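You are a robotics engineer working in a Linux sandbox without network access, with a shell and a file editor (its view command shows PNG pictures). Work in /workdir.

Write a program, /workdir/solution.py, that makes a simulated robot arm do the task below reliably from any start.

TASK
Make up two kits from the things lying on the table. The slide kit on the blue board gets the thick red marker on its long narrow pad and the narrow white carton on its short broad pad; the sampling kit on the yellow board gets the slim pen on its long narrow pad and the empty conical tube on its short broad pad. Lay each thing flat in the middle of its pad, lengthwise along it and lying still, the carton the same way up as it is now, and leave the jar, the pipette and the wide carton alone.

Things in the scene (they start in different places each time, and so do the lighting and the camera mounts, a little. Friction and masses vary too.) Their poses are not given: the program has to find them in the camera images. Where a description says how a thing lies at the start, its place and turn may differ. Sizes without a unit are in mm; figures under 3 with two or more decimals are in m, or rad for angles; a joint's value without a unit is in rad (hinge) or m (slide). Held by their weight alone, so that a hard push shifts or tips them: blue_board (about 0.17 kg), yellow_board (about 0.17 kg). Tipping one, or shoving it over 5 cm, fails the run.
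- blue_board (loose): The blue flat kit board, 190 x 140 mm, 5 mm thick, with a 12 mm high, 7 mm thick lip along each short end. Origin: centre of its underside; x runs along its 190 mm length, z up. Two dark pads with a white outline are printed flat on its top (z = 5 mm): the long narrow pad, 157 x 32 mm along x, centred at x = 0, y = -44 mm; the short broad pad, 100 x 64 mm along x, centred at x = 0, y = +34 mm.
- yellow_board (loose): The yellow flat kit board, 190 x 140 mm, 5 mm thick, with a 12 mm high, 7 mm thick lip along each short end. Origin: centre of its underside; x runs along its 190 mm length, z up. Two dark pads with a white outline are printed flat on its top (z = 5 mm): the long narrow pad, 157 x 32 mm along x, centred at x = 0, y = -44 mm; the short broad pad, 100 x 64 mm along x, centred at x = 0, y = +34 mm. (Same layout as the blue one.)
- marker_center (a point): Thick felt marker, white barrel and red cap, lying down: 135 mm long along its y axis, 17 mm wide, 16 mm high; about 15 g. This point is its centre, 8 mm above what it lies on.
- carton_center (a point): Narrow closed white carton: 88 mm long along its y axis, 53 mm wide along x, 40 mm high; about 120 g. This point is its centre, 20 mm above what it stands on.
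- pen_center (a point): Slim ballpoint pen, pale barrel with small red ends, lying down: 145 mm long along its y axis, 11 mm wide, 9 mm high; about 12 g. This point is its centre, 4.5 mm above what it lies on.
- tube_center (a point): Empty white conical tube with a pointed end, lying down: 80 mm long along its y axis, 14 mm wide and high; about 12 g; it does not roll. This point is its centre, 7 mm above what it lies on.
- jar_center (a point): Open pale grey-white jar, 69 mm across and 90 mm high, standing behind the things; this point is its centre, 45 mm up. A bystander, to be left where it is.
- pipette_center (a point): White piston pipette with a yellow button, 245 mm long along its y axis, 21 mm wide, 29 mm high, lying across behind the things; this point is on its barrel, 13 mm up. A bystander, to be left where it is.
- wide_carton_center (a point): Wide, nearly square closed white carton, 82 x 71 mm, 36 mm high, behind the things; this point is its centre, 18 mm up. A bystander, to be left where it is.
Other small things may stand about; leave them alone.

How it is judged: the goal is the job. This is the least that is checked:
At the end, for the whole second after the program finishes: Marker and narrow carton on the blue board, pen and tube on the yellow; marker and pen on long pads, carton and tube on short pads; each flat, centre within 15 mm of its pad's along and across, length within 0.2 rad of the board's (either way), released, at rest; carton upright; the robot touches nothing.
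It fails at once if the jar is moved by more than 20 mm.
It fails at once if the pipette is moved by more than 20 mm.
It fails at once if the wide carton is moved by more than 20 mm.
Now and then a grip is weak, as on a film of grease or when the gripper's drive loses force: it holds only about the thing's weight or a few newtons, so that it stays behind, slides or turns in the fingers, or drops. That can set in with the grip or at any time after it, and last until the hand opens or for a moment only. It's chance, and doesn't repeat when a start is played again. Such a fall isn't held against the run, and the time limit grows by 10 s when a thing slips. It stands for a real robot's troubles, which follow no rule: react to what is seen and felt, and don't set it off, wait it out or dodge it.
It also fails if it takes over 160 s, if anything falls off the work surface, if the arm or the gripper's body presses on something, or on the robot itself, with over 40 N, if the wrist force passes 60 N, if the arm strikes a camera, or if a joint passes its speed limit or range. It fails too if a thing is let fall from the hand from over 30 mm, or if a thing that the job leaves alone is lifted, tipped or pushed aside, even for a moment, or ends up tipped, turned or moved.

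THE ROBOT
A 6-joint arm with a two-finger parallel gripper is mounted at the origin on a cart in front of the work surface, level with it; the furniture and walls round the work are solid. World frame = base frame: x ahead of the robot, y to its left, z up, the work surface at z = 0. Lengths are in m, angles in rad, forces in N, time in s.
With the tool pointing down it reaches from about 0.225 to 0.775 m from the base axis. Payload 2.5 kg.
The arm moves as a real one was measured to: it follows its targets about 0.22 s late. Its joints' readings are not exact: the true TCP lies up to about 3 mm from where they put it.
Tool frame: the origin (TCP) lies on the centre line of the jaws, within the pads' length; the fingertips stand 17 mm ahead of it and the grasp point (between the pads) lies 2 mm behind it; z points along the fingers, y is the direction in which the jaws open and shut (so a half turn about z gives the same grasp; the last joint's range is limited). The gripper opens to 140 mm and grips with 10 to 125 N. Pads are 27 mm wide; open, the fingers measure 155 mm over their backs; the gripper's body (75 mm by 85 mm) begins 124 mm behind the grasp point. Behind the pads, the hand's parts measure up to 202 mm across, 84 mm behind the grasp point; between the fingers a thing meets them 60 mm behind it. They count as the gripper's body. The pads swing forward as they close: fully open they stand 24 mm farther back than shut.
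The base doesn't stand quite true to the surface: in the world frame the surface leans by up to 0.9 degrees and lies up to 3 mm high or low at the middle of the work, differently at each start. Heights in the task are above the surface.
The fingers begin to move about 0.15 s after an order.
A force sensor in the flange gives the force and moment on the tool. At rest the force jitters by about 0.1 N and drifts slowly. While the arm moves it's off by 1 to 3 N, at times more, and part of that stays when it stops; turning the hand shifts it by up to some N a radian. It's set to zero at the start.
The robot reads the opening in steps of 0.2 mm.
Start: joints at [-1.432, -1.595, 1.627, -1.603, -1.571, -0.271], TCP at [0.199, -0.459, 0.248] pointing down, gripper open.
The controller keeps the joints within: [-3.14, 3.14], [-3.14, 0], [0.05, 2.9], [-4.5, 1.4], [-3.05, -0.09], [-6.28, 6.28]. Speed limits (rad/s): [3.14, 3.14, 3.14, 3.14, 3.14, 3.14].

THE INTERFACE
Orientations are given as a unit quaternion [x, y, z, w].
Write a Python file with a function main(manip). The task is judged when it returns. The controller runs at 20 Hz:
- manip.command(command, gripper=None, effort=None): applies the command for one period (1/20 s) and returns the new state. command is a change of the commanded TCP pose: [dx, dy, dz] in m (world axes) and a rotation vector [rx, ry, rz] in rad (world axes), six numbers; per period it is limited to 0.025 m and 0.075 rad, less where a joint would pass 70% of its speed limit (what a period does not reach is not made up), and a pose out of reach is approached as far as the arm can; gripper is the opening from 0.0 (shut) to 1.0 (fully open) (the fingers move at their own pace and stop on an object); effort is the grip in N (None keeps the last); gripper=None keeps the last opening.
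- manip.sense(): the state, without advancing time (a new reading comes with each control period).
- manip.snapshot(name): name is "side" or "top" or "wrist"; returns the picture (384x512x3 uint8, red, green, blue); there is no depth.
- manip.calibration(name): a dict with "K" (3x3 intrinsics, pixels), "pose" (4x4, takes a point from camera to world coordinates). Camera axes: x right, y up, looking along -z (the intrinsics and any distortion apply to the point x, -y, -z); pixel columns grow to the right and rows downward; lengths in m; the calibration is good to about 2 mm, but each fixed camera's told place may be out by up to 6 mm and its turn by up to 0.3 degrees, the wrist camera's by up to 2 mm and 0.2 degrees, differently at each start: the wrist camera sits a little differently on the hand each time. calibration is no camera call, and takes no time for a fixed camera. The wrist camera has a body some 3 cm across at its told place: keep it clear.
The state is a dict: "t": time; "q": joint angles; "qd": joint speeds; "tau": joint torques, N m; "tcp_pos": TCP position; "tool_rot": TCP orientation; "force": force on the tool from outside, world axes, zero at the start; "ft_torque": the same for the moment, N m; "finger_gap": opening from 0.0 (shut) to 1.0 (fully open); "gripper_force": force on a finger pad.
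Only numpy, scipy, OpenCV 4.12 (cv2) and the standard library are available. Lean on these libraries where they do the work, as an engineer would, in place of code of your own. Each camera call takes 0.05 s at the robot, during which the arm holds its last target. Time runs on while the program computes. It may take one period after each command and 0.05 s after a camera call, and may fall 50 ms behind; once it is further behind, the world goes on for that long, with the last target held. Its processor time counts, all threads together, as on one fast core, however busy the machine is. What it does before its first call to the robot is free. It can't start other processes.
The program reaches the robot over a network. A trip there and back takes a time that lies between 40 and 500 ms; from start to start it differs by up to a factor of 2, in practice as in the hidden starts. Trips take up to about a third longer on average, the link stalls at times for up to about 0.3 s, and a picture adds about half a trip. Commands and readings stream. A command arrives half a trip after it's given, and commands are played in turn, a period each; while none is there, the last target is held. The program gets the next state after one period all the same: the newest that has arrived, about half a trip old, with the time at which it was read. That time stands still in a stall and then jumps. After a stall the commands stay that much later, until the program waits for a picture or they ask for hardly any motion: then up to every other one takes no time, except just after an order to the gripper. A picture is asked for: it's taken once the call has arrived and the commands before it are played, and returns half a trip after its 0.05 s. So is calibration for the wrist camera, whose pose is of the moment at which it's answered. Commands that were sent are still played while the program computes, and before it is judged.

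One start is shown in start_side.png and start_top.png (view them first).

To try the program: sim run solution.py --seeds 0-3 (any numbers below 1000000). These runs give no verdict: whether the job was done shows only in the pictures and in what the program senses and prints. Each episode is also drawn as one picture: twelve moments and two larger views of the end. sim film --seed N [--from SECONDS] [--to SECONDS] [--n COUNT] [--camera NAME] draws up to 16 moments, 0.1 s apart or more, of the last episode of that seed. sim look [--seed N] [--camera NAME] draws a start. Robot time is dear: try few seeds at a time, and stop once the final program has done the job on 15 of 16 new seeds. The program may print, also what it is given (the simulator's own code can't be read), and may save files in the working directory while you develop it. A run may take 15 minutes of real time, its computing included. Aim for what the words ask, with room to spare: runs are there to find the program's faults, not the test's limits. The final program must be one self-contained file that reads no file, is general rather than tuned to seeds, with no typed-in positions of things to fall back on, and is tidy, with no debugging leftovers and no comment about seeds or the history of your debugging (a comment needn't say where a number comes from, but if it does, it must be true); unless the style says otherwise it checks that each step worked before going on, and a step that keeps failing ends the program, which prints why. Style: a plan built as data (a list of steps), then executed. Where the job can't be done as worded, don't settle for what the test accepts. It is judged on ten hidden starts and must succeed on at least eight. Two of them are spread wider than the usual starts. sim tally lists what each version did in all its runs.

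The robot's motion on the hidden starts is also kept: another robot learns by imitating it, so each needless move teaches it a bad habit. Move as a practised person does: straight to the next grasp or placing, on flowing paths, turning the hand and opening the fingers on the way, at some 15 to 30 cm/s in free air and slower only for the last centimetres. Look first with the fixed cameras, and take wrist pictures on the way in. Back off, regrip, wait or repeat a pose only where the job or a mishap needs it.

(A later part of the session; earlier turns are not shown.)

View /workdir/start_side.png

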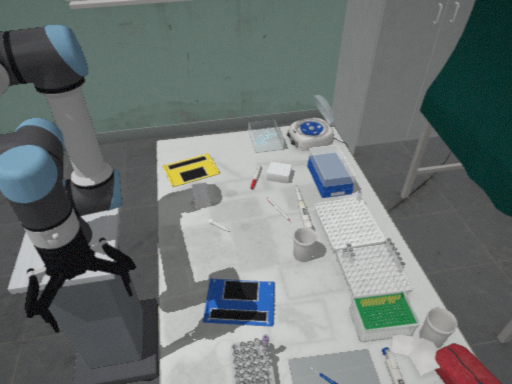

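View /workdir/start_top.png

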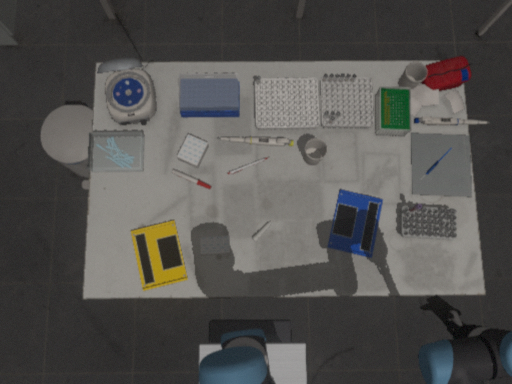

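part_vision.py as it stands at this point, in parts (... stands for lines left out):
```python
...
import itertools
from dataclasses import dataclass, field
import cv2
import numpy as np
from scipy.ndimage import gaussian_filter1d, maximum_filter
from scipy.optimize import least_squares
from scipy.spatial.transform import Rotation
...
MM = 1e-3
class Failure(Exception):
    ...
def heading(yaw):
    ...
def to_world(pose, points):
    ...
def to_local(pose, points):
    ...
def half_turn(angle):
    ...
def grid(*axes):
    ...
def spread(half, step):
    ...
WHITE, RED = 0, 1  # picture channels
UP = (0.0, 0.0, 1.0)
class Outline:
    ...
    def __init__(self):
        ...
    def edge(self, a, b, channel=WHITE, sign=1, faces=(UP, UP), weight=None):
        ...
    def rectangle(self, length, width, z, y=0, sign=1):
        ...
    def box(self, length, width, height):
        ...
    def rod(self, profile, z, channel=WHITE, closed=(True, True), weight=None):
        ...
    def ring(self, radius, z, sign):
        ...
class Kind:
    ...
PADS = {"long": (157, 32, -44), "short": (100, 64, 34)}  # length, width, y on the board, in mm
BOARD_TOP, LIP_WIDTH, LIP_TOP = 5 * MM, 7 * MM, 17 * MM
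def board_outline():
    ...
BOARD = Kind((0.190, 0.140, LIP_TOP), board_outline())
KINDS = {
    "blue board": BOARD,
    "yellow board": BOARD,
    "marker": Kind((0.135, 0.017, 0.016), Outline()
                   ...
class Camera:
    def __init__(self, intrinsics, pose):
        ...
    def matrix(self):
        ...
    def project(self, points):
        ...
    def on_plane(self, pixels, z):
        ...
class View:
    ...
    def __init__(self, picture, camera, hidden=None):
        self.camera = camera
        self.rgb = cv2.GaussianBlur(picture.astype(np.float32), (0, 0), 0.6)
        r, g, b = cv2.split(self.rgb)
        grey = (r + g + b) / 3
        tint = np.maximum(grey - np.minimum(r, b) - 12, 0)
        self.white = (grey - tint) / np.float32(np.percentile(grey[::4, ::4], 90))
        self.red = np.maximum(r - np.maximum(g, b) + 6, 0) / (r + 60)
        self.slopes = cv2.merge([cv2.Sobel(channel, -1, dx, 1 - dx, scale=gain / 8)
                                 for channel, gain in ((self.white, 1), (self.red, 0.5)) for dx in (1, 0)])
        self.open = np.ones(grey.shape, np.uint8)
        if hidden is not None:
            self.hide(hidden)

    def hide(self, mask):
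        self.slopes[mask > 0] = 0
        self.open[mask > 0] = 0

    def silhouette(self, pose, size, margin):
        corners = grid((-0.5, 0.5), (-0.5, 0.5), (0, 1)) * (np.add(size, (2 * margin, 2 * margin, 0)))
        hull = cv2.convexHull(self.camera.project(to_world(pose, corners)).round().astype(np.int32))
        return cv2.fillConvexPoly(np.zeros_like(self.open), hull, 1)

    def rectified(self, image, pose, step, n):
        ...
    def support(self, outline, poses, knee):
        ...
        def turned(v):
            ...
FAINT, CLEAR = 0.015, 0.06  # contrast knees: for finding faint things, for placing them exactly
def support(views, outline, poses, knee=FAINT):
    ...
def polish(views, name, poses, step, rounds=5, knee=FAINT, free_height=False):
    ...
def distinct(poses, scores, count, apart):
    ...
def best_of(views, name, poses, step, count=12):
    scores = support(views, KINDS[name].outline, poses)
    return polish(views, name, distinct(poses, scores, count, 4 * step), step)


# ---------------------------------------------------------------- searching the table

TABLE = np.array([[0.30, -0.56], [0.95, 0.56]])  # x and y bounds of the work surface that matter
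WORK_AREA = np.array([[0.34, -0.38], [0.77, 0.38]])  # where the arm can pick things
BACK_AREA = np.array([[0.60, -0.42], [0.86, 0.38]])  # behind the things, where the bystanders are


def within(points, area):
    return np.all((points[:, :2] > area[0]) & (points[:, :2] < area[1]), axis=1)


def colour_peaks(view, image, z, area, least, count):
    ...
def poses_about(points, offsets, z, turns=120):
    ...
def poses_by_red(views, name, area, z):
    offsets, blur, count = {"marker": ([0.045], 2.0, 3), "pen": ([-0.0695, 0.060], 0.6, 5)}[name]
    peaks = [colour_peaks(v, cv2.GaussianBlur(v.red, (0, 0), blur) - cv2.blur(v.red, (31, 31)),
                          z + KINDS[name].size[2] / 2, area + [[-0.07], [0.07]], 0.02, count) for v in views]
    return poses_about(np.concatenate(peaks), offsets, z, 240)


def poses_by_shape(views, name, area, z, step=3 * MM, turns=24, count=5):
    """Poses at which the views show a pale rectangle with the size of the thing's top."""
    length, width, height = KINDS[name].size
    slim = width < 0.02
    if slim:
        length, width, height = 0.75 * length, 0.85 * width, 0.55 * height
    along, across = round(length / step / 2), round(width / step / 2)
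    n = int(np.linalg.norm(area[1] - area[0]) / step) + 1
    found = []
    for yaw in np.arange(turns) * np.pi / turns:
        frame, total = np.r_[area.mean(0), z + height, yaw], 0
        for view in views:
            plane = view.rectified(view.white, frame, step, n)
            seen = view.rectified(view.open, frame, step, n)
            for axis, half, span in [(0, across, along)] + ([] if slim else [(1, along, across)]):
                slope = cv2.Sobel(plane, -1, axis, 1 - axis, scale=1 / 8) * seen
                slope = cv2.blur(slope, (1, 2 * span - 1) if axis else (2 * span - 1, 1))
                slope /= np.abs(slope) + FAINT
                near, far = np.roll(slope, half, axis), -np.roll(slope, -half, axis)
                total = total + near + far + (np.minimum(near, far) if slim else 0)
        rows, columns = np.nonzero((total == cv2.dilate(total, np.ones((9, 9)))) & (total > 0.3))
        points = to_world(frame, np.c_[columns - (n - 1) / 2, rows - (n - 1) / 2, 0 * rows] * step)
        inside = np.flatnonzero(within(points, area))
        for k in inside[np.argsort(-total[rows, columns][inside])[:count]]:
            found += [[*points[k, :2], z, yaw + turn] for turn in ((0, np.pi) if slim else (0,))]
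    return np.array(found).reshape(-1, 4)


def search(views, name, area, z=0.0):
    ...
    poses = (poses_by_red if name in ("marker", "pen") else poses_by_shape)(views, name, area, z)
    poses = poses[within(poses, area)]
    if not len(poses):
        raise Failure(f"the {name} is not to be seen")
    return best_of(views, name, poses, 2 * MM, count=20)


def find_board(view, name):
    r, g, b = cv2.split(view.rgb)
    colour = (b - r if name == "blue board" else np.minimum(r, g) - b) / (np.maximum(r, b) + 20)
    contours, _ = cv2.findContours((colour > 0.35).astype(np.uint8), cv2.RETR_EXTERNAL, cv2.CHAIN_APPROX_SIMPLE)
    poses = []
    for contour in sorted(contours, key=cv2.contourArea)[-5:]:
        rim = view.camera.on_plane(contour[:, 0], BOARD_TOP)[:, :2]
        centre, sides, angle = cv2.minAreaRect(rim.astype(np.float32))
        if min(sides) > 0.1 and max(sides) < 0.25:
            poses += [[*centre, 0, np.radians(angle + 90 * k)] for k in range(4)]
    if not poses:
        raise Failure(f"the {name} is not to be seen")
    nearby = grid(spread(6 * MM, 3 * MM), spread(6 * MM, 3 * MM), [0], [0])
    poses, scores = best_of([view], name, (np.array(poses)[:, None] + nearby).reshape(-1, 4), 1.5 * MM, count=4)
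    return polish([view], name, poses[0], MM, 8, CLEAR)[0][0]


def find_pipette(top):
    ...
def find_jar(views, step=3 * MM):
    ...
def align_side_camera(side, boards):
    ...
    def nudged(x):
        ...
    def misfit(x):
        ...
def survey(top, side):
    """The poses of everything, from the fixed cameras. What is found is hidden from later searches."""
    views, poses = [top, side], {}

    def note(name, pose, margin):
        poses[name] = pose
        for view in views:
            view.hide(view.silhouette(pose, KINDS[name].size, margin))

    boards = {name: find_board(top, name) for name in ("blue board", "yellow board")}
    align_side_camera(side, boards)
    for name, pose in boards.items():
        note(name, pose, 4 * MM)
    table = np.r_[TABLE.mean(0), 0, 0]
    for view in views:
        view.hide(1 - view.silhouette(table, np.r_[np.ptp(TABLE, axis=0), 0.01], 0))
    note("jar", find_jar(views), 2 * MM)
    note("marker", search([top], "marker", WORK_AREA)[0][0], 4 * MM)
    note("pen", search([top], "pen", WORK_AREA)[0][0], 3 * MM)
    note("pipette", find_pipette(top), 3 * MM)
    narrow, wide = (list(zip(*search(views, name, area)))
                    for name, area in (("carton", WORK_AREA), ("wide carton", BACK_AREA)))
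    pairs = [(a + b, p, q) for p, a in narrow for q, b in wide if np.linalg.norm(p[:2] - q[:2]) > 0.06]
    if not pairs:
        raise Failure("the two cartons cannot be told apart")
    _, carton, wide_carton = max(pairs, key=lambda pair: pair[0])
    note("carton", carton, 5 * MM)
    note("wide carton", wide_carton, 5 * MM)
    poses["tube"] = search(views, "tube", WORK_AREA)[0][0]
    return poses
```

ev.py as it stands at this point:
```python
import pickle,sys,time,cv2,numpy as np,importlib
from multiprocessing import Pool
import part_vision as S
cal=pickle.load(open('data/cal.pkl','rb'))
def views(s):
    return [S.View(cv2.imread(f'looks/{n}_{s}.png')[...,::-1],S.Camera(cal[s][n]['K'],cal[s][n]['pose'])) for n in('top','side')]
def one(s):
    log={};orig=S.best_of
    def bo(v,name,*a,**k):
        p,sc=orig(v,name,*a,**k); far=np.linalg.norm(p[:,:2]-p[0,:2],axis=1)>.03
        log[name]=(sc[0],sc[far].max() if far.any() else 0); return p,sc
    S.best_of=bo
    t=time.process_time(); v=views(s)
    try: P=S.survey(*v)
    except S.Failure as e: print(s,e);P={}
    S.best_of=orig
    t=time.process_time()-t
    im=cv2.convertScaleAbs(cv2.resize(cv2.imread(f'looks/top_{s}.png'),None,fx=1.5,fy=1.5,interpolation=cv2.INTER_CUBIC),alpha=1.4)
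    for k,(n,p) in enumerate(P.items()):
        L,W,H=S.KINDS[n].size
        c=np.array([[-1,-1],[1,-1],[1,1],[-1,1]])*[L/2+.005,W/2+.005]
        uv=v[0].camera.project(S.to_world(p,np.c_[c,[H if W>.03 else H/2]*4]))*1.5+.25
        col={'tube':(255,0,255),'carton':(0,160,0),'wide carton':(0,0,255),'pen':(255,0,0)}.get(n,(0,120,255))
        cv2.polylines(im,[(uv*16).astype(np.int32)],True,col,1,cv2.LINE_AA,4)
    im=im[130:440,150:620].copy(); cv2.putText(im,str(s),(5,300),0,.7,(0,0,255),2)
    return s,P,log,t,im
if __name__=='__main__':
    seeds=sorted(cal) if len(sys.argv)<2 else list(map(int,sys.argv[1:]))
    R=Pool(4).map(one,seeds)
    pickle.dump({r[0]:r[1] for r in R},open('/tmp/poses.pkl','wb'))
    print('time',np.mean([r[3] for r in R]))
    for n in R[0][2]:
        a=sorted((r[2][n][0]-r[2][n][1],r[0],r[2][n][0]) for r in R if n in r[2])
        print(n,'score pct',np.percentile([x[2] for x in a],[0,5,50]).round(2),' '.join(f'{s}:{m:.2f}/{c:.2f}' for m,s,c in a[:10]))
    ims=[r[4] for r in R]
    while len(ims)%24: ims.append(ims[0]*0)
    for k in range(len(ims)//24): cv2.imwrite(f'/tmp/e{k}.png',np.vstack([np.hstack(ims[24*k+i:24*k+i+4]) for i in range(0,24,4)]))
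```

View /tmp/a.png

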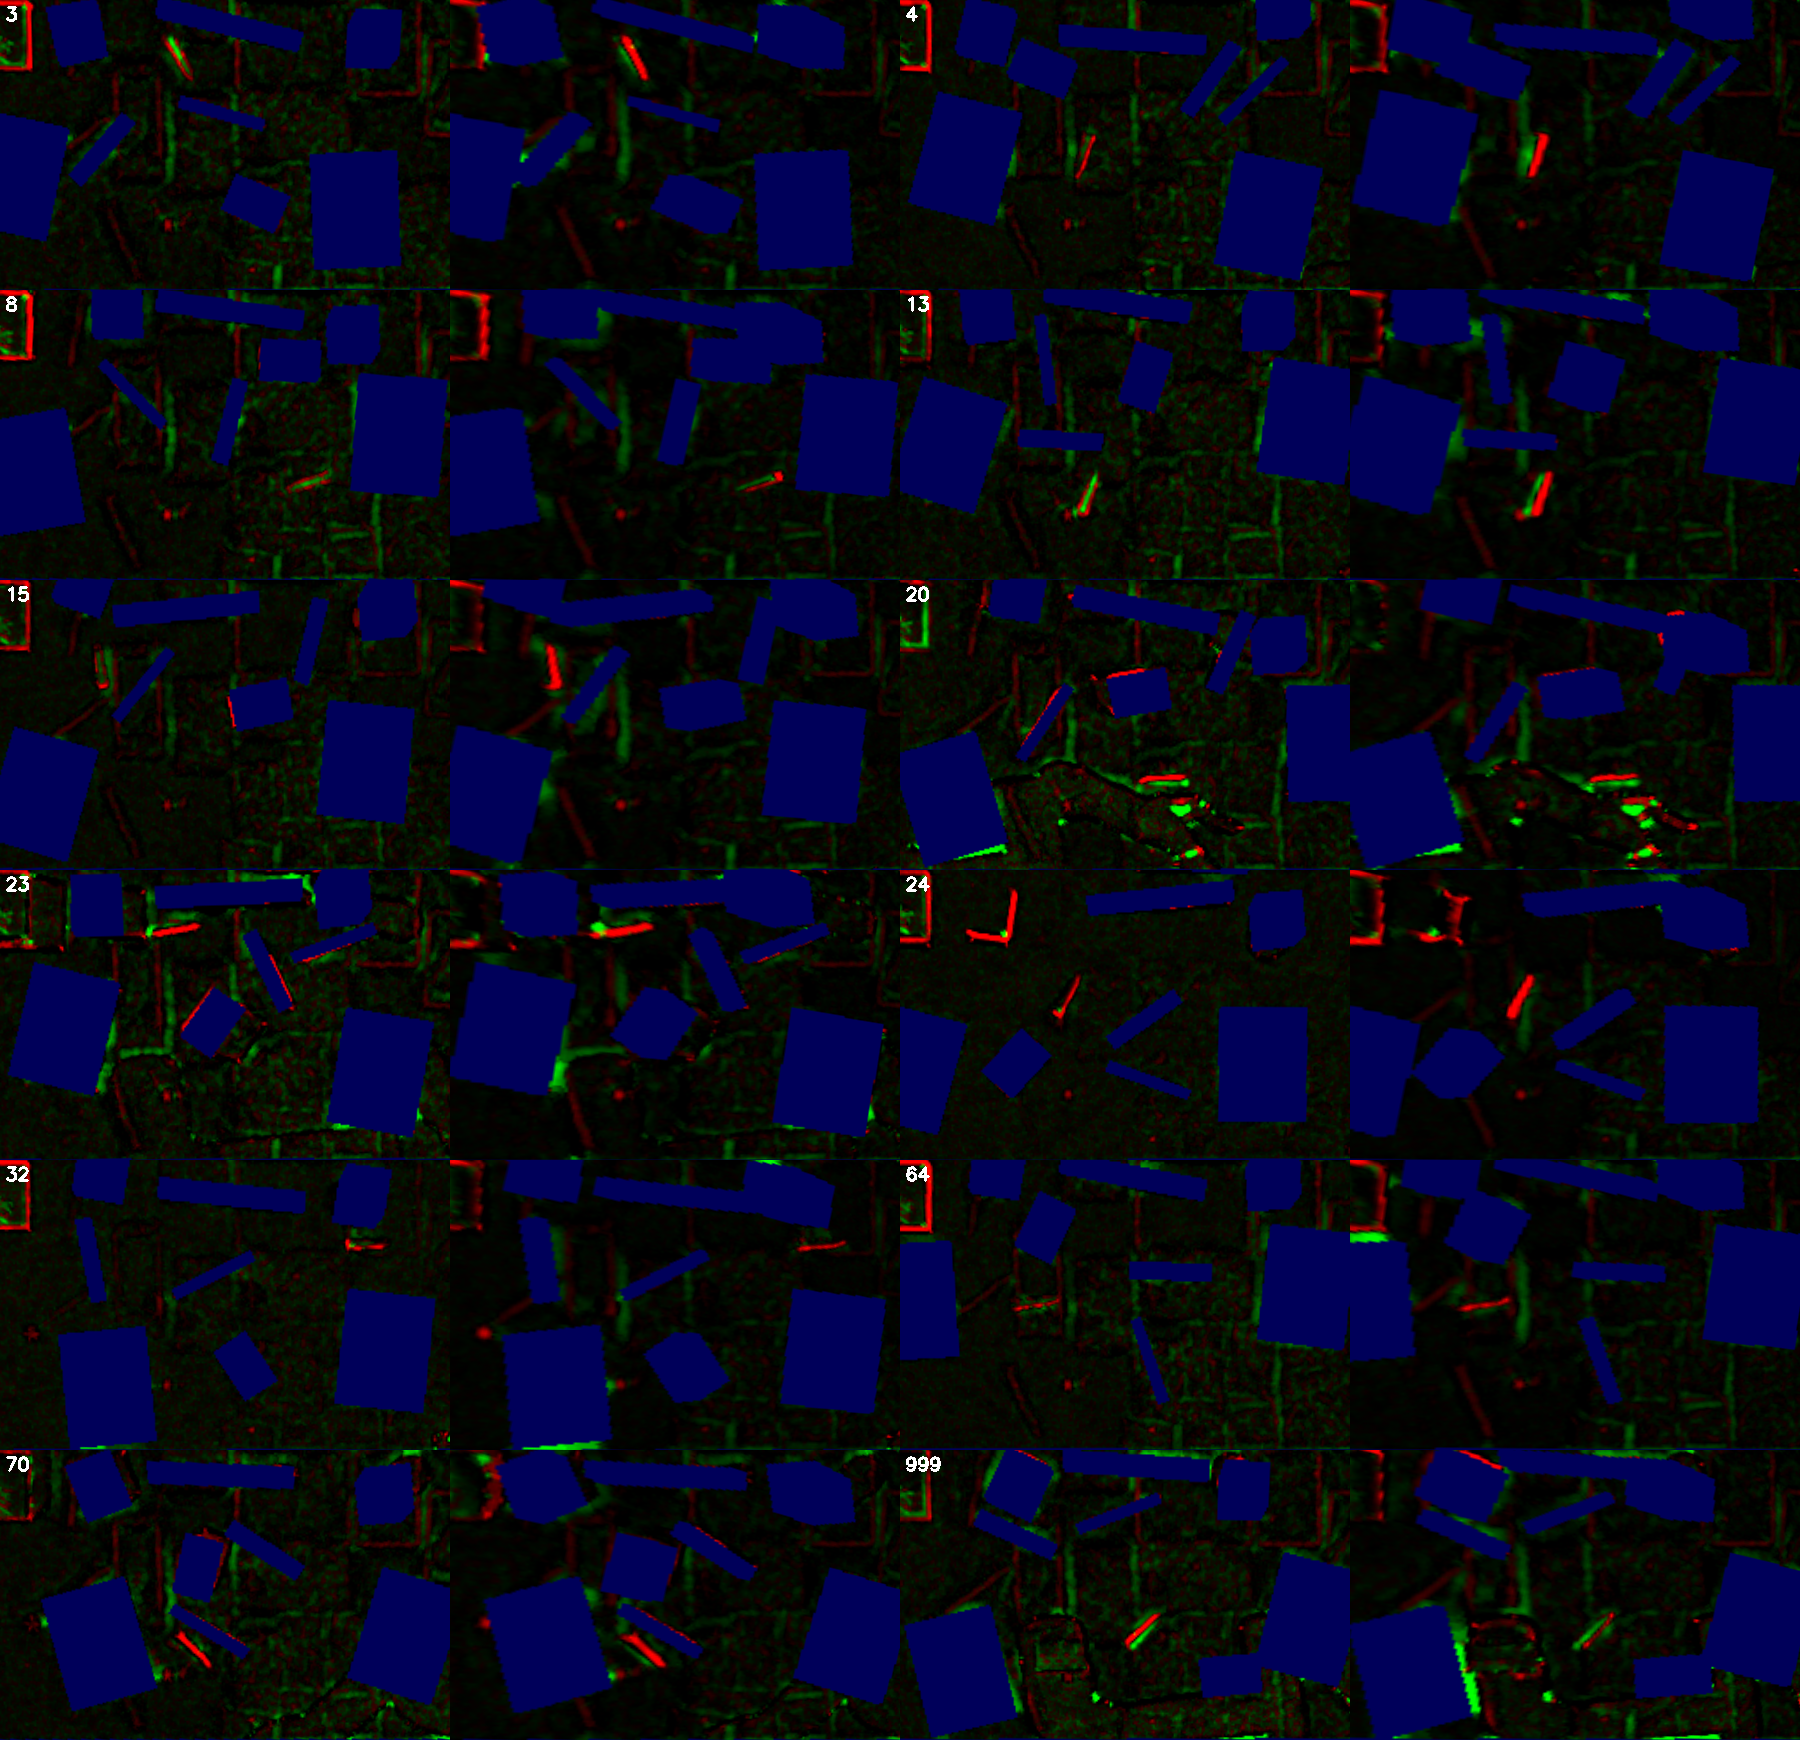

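```bash
cd /workdir; python3 - <<'E'
s=open('part_vision.py').read()
a=s.index("def poses_by_shape"); b=s.index("def find_board")
s=s[:a]+'''def scan(rate, area, z, height, count, step=3 * MM, turns=24):
    """The poses at which rate(frame, step, n), a map in a frame of that heading, peaks; best first."""
    n = int(np.linalg.norm(area[1] - area[0]) / step) + 30
    poses, scores = [], []
    for yaw in np.arange(turns) * np.pi / turns:
        frame = np.r_[area.mean(0), z + height, yaw]
        rating = rate(frame, step, n)
        rows, columns = np.nonzero((rating == cv2.dilate(rating, np.ones((9, 9)))) & (rating > 0.02))
        points = to_world(frame, np.c_[columns - (n - 1) / 2, rows - (n - 1) / 2, 0 * rows] * step)
        values = rating[rows, columns] * within(points, area)
        for k in np.argsort(-values)[:min(count, np.count_nonzero(values))]:
            poses.append([*points[k, :2], z, yaw])
            scores.append(values[k])
    return np.array(poses).reshape(-1, 4)[np.argsort(scores)[::-1]], np.sort(scores)[::-1]


def poses_by_shape(views, name, area, z):
    """Poses at which the views show a pale rectangle the size of the thing's top."""
    length, width, height = (0.06, 0.012, 0.007) if name == "tube" else KINDS[name].size

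    def rate(frame, step, n):
        along, across, total = round(length / step / 2), round(width / step / 2), 0
        for view in views:
            plane, gain = view.rectified(view.white, frame, step, n), view.rectified(view.gain, frame, step, n)
            for axis, half, window in ((0, across, (2 * along - 1, 1)), (1, along, (1, 2 * across - 1))):
                slope = cv2.blur(cv2.Sobel(plane, -1, axis, 1 - axis, scale=1 / 8) * gain, window)
                slope /= np.abs(slope) + FAINT
                total = total + np.roll(slope, half, axis) - np.roll(slope, -half, axis)
        return total

    poses, _ = scan(rate, area, z, height, 5)
    return np.r_[poses, poses + (0, 0, 0, np.pi)] if name == "tube" else poses


def search(views, name, area, z=0.0):
    """Candidate poses of a thing anywhere in an area, with their supports, best first."""
    poses = (poses_by_red if name in ("marker", "pen") else poses_by_shape)(views, name, area, z)
    poses = poses[within(poses, area)]
    if not len(poses):
        raise Failure(f"the {name} is not to be seen")
    poses, scores = best_of(views, name, poses, 2 * MM, count=24)
    if "carton" in name:  # no edges cross a carton's top
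        top = grid(spread(0.4, 0.1), spread(0.36, 0.12), [1]) * KINDS[name].size
        scores = scores - [np.mean([v.roughness(to_world(pose, top)) for v in views]) for pose in poses]
    order = np.argsort(-scores)
    return poses[order], scores[order]


def find_tubes(top, side):
    """Likely poses of the tube, best first. White on white, it shows as a short lone line of shade."""
    disc = cv2.getStructuringElement(cv2.MORPH_ELLIPSE, (5, 5))
    lines = []
    for view in (top, side):
        level = np.log(view.white + 0.1)
        thin = cv2.morphologyEx(level, cv2.MORPH_BLACKHAT, disc) + 0.5 * cv2.morphologyEx(level, cv2.MORPH_TOPHAT, disc)
        thin = np.maximum(thin - 0.015, 0)
        lines.append(thin / (thin + 0.05) * view.open)

    def rate(frame, step, n):
        ratings = []
        for view, line in zip((top, side), lines):
            plane = view.rectified(line, frame, step, n)
            band = cv2.dilate(cv2.blur(plane, (7, 2)), np.ones((3, 1)))
            fore, aft, beyond_fore, beyond_aft = (np.roll(band, k, 1) for k in (7, -7, 21, -21))
            body = (np.minimum(np.minimum(fore, aft), band) + (fore + aft + band) / 3) / 2
            around = cv2.blur(plane, (31, 21))
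            ratings.append(np.maximum(body - 0.3 * (beyond_fore + beyond_aft) - around, 0))
        seen = cv2.blur(side.rectified(np.float32(side.open), frame, step, n), (21, 3))
        return cv2.blur(np.sqrt(ratings[0] * (ratings[1] + (1 - seen) * 0.3 * ratings[0])), (3, 3))

    poses, scores = scan(rate, WORK_AREA, 0.0, 0.006, 3)
    if not len(poses):
        raise Failure("the tube is not to be seen")
    LOG.append((poses, scores))
    return distinct(poses, scores, 3, 0.09)

LOG = []

'''+s[b:]
s=s.replace('''poses["tube"] = search(views, "tube", WORK_AREA)[0][0]''','''poses["tube"] = find_tubes(top, side)[0]''')
a=s.index("        self.slopes = cv2.merge"); b=s.index("    def silhouette")
s=s[:a]+'''        self.gain = 1 / np.maximum(cv2.dilate(self.white, np.ones((9, 9))), 0.3)  # evens out shadows
        self.slopes = cv2.merge([cv2.Sobel(channel, -1, dx, 1 - dx, scale=1 / 8) * gain
                                 for channel, gain in ((self.white, self.gain), (self.red, 0.5)) for dx in (1, 0)])
        self.open = np.ones(grey.shape, np.uint8)
        if hidden is not None:
            self.hide(hidden)

    def hide(self, mask):
        for image in (self.slopes, self.gain, self.open):
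            image[mask > 0] = 0

    def roughness(self, points):
        """The share of these points at which the picture has an edge."""
        pixels = self.camera.project(points).astype(np.float32)[None]
        slope = np.linalg.norm(cv2.remap(self.slopes, pixels, None, cv2.INTER_LINEAR)[..., :2], axis=-1)
        return np.mean(slope ** 2 / (slope ** 2 + 0.04 ** 2))

'''+s[b:]
s=s.replace("[[0.60, -0.42], [0.86, 0.38]]","[[0.60, -0.42], [0.84, 0.35]]").replace("[[0.34, -0.38], [0.77, 0.38]]","[[0.34, -0.36], [0.77, 0.36]]")
open('part_vision.py','w').write(s)
s=open('ev.py').read()
s=s.replace("    S.best_of=bo\n","""    S.best_of=bo; os=S.search
    def se(v,name,*a):
        p,sc=os(v,name,*a); far=np.linalg.norm(p[:,:2]-p[0,:2],axis=1)>.03
        log[name]=(sc[0],sc[far].max() if far.any() else 0); return p,sc
    S.search=se; ot=S.scan
    def sca(*a,**k):
        p,sc=ot(*a,**k); far=np.linalg.norm(p[:,:2]-p[0,:2],axis=1)>.04
        log['tube']=(sc[0],sc[far].max() if far.any() else 0); return p,sc
    S.scan=sca
""").replace("    S.best_of=orig\n","    S.best_of=orig;S.search=os;S.scan=ot\n")
open('ev.py','w').write(s)
E
export OMP_NUM_THREADS=1 OPENBLAS_NUM_THREADS=1; python3 ev.py
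```

View /tmp/e0.png

View /tmp/e1.png

```text
time 0.6864074281987577
blue board score pct [0.41 0.44 0.67] 143:0.05/0.52 121:0.09/0.53 70:0.09/0.48 26:0.10/0.55 133:0.12/0.51 56:0.13/0.58 107:0.15/0.56 145:0.41/0.41 41:0.41/0.41 10:0.41/0.41
yellow board score pct [0.39 0.42 0.48] 154:0.12/0.56 22:0.39/0.39 115:0.40/0.40 142:0.41/0.41 147:0.41/0.41 39:0.41/0.41 106:0.41/0.41 124:0.41/0.41 7:0.42/0.42 12:0.42/0.42
jar score pct [0.4  0.47 0.52] 151:0.00/0.40 41:0.01/0.45 66:0.01/0.50 138:0.02/0.47 96:0.02/0.47 45:0.02/0.42 111:0.02/0.42 121:0.03/0.46 62:0.03/0.52 72:0.03/0.50
marker score pct [0.49 0.54 0.72] 143:0.02/0.52 155:0.04/0.49 15:0.05/0.52 82:0.06/0.54 12:0.07/0.59 6:0.08/0.52 62:0.10/0.55 39:0.11/0.51 32:0.11/0.50 145:0.12/0.61
pen score pct [0.32 0.37 0.55] 153:0.02/0.38 51:0.04/0.35 61:0.04/0.41 35:0.04/0.34 135:0.05/0.38 8:0.05/0.32 93:0.06/0.32 132:0.06/0.47 95:0.06/0.41 145:0.06/0.42
pipette score pct [0.31 0.47 0.64] 111:0.01/0.46 153:0.01/0.31 61:0.02/0.34 45:0.02/0.42 24:0.03/0.43 77:0.06/0.42 148:0.07/0.69 136:0.08/0.51 33:0.08/0.50 20:0.10/0.53
tube score pct [0.22 0.27 0.41] 155:0.00/0.25 17:0.00/0.35 114:0.00/0.40 106:0.00/0.41 143:0.00/0.38 128:0.01/0.42 55:0.01/0.33 3:0.01/0.40 73:0.01/0.38 35:0.01/0.45
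carton score pct [0.33 0.4  0.5 ] 999:0.00/0.36 136:0.00/0.44 143:0.00/0.41 8:0.00/0.44 154:0.00/0.37 117:0.01/0.33 150:0.01/0.44 3:0.01/0.44 120:0.01/0.39 144:0.01/0.44
wide carton score pct [0.33 0.46 0.52] 150:0.02/0.45 51:0.07/0.46 64:0.08/0.46 95:0.09/0.48 8:0.09/0.53 94:0.10/0.45 16:0.11/0.50 114:0.11/0.46 20:0.12/0.47 24:0.12/0.41
```

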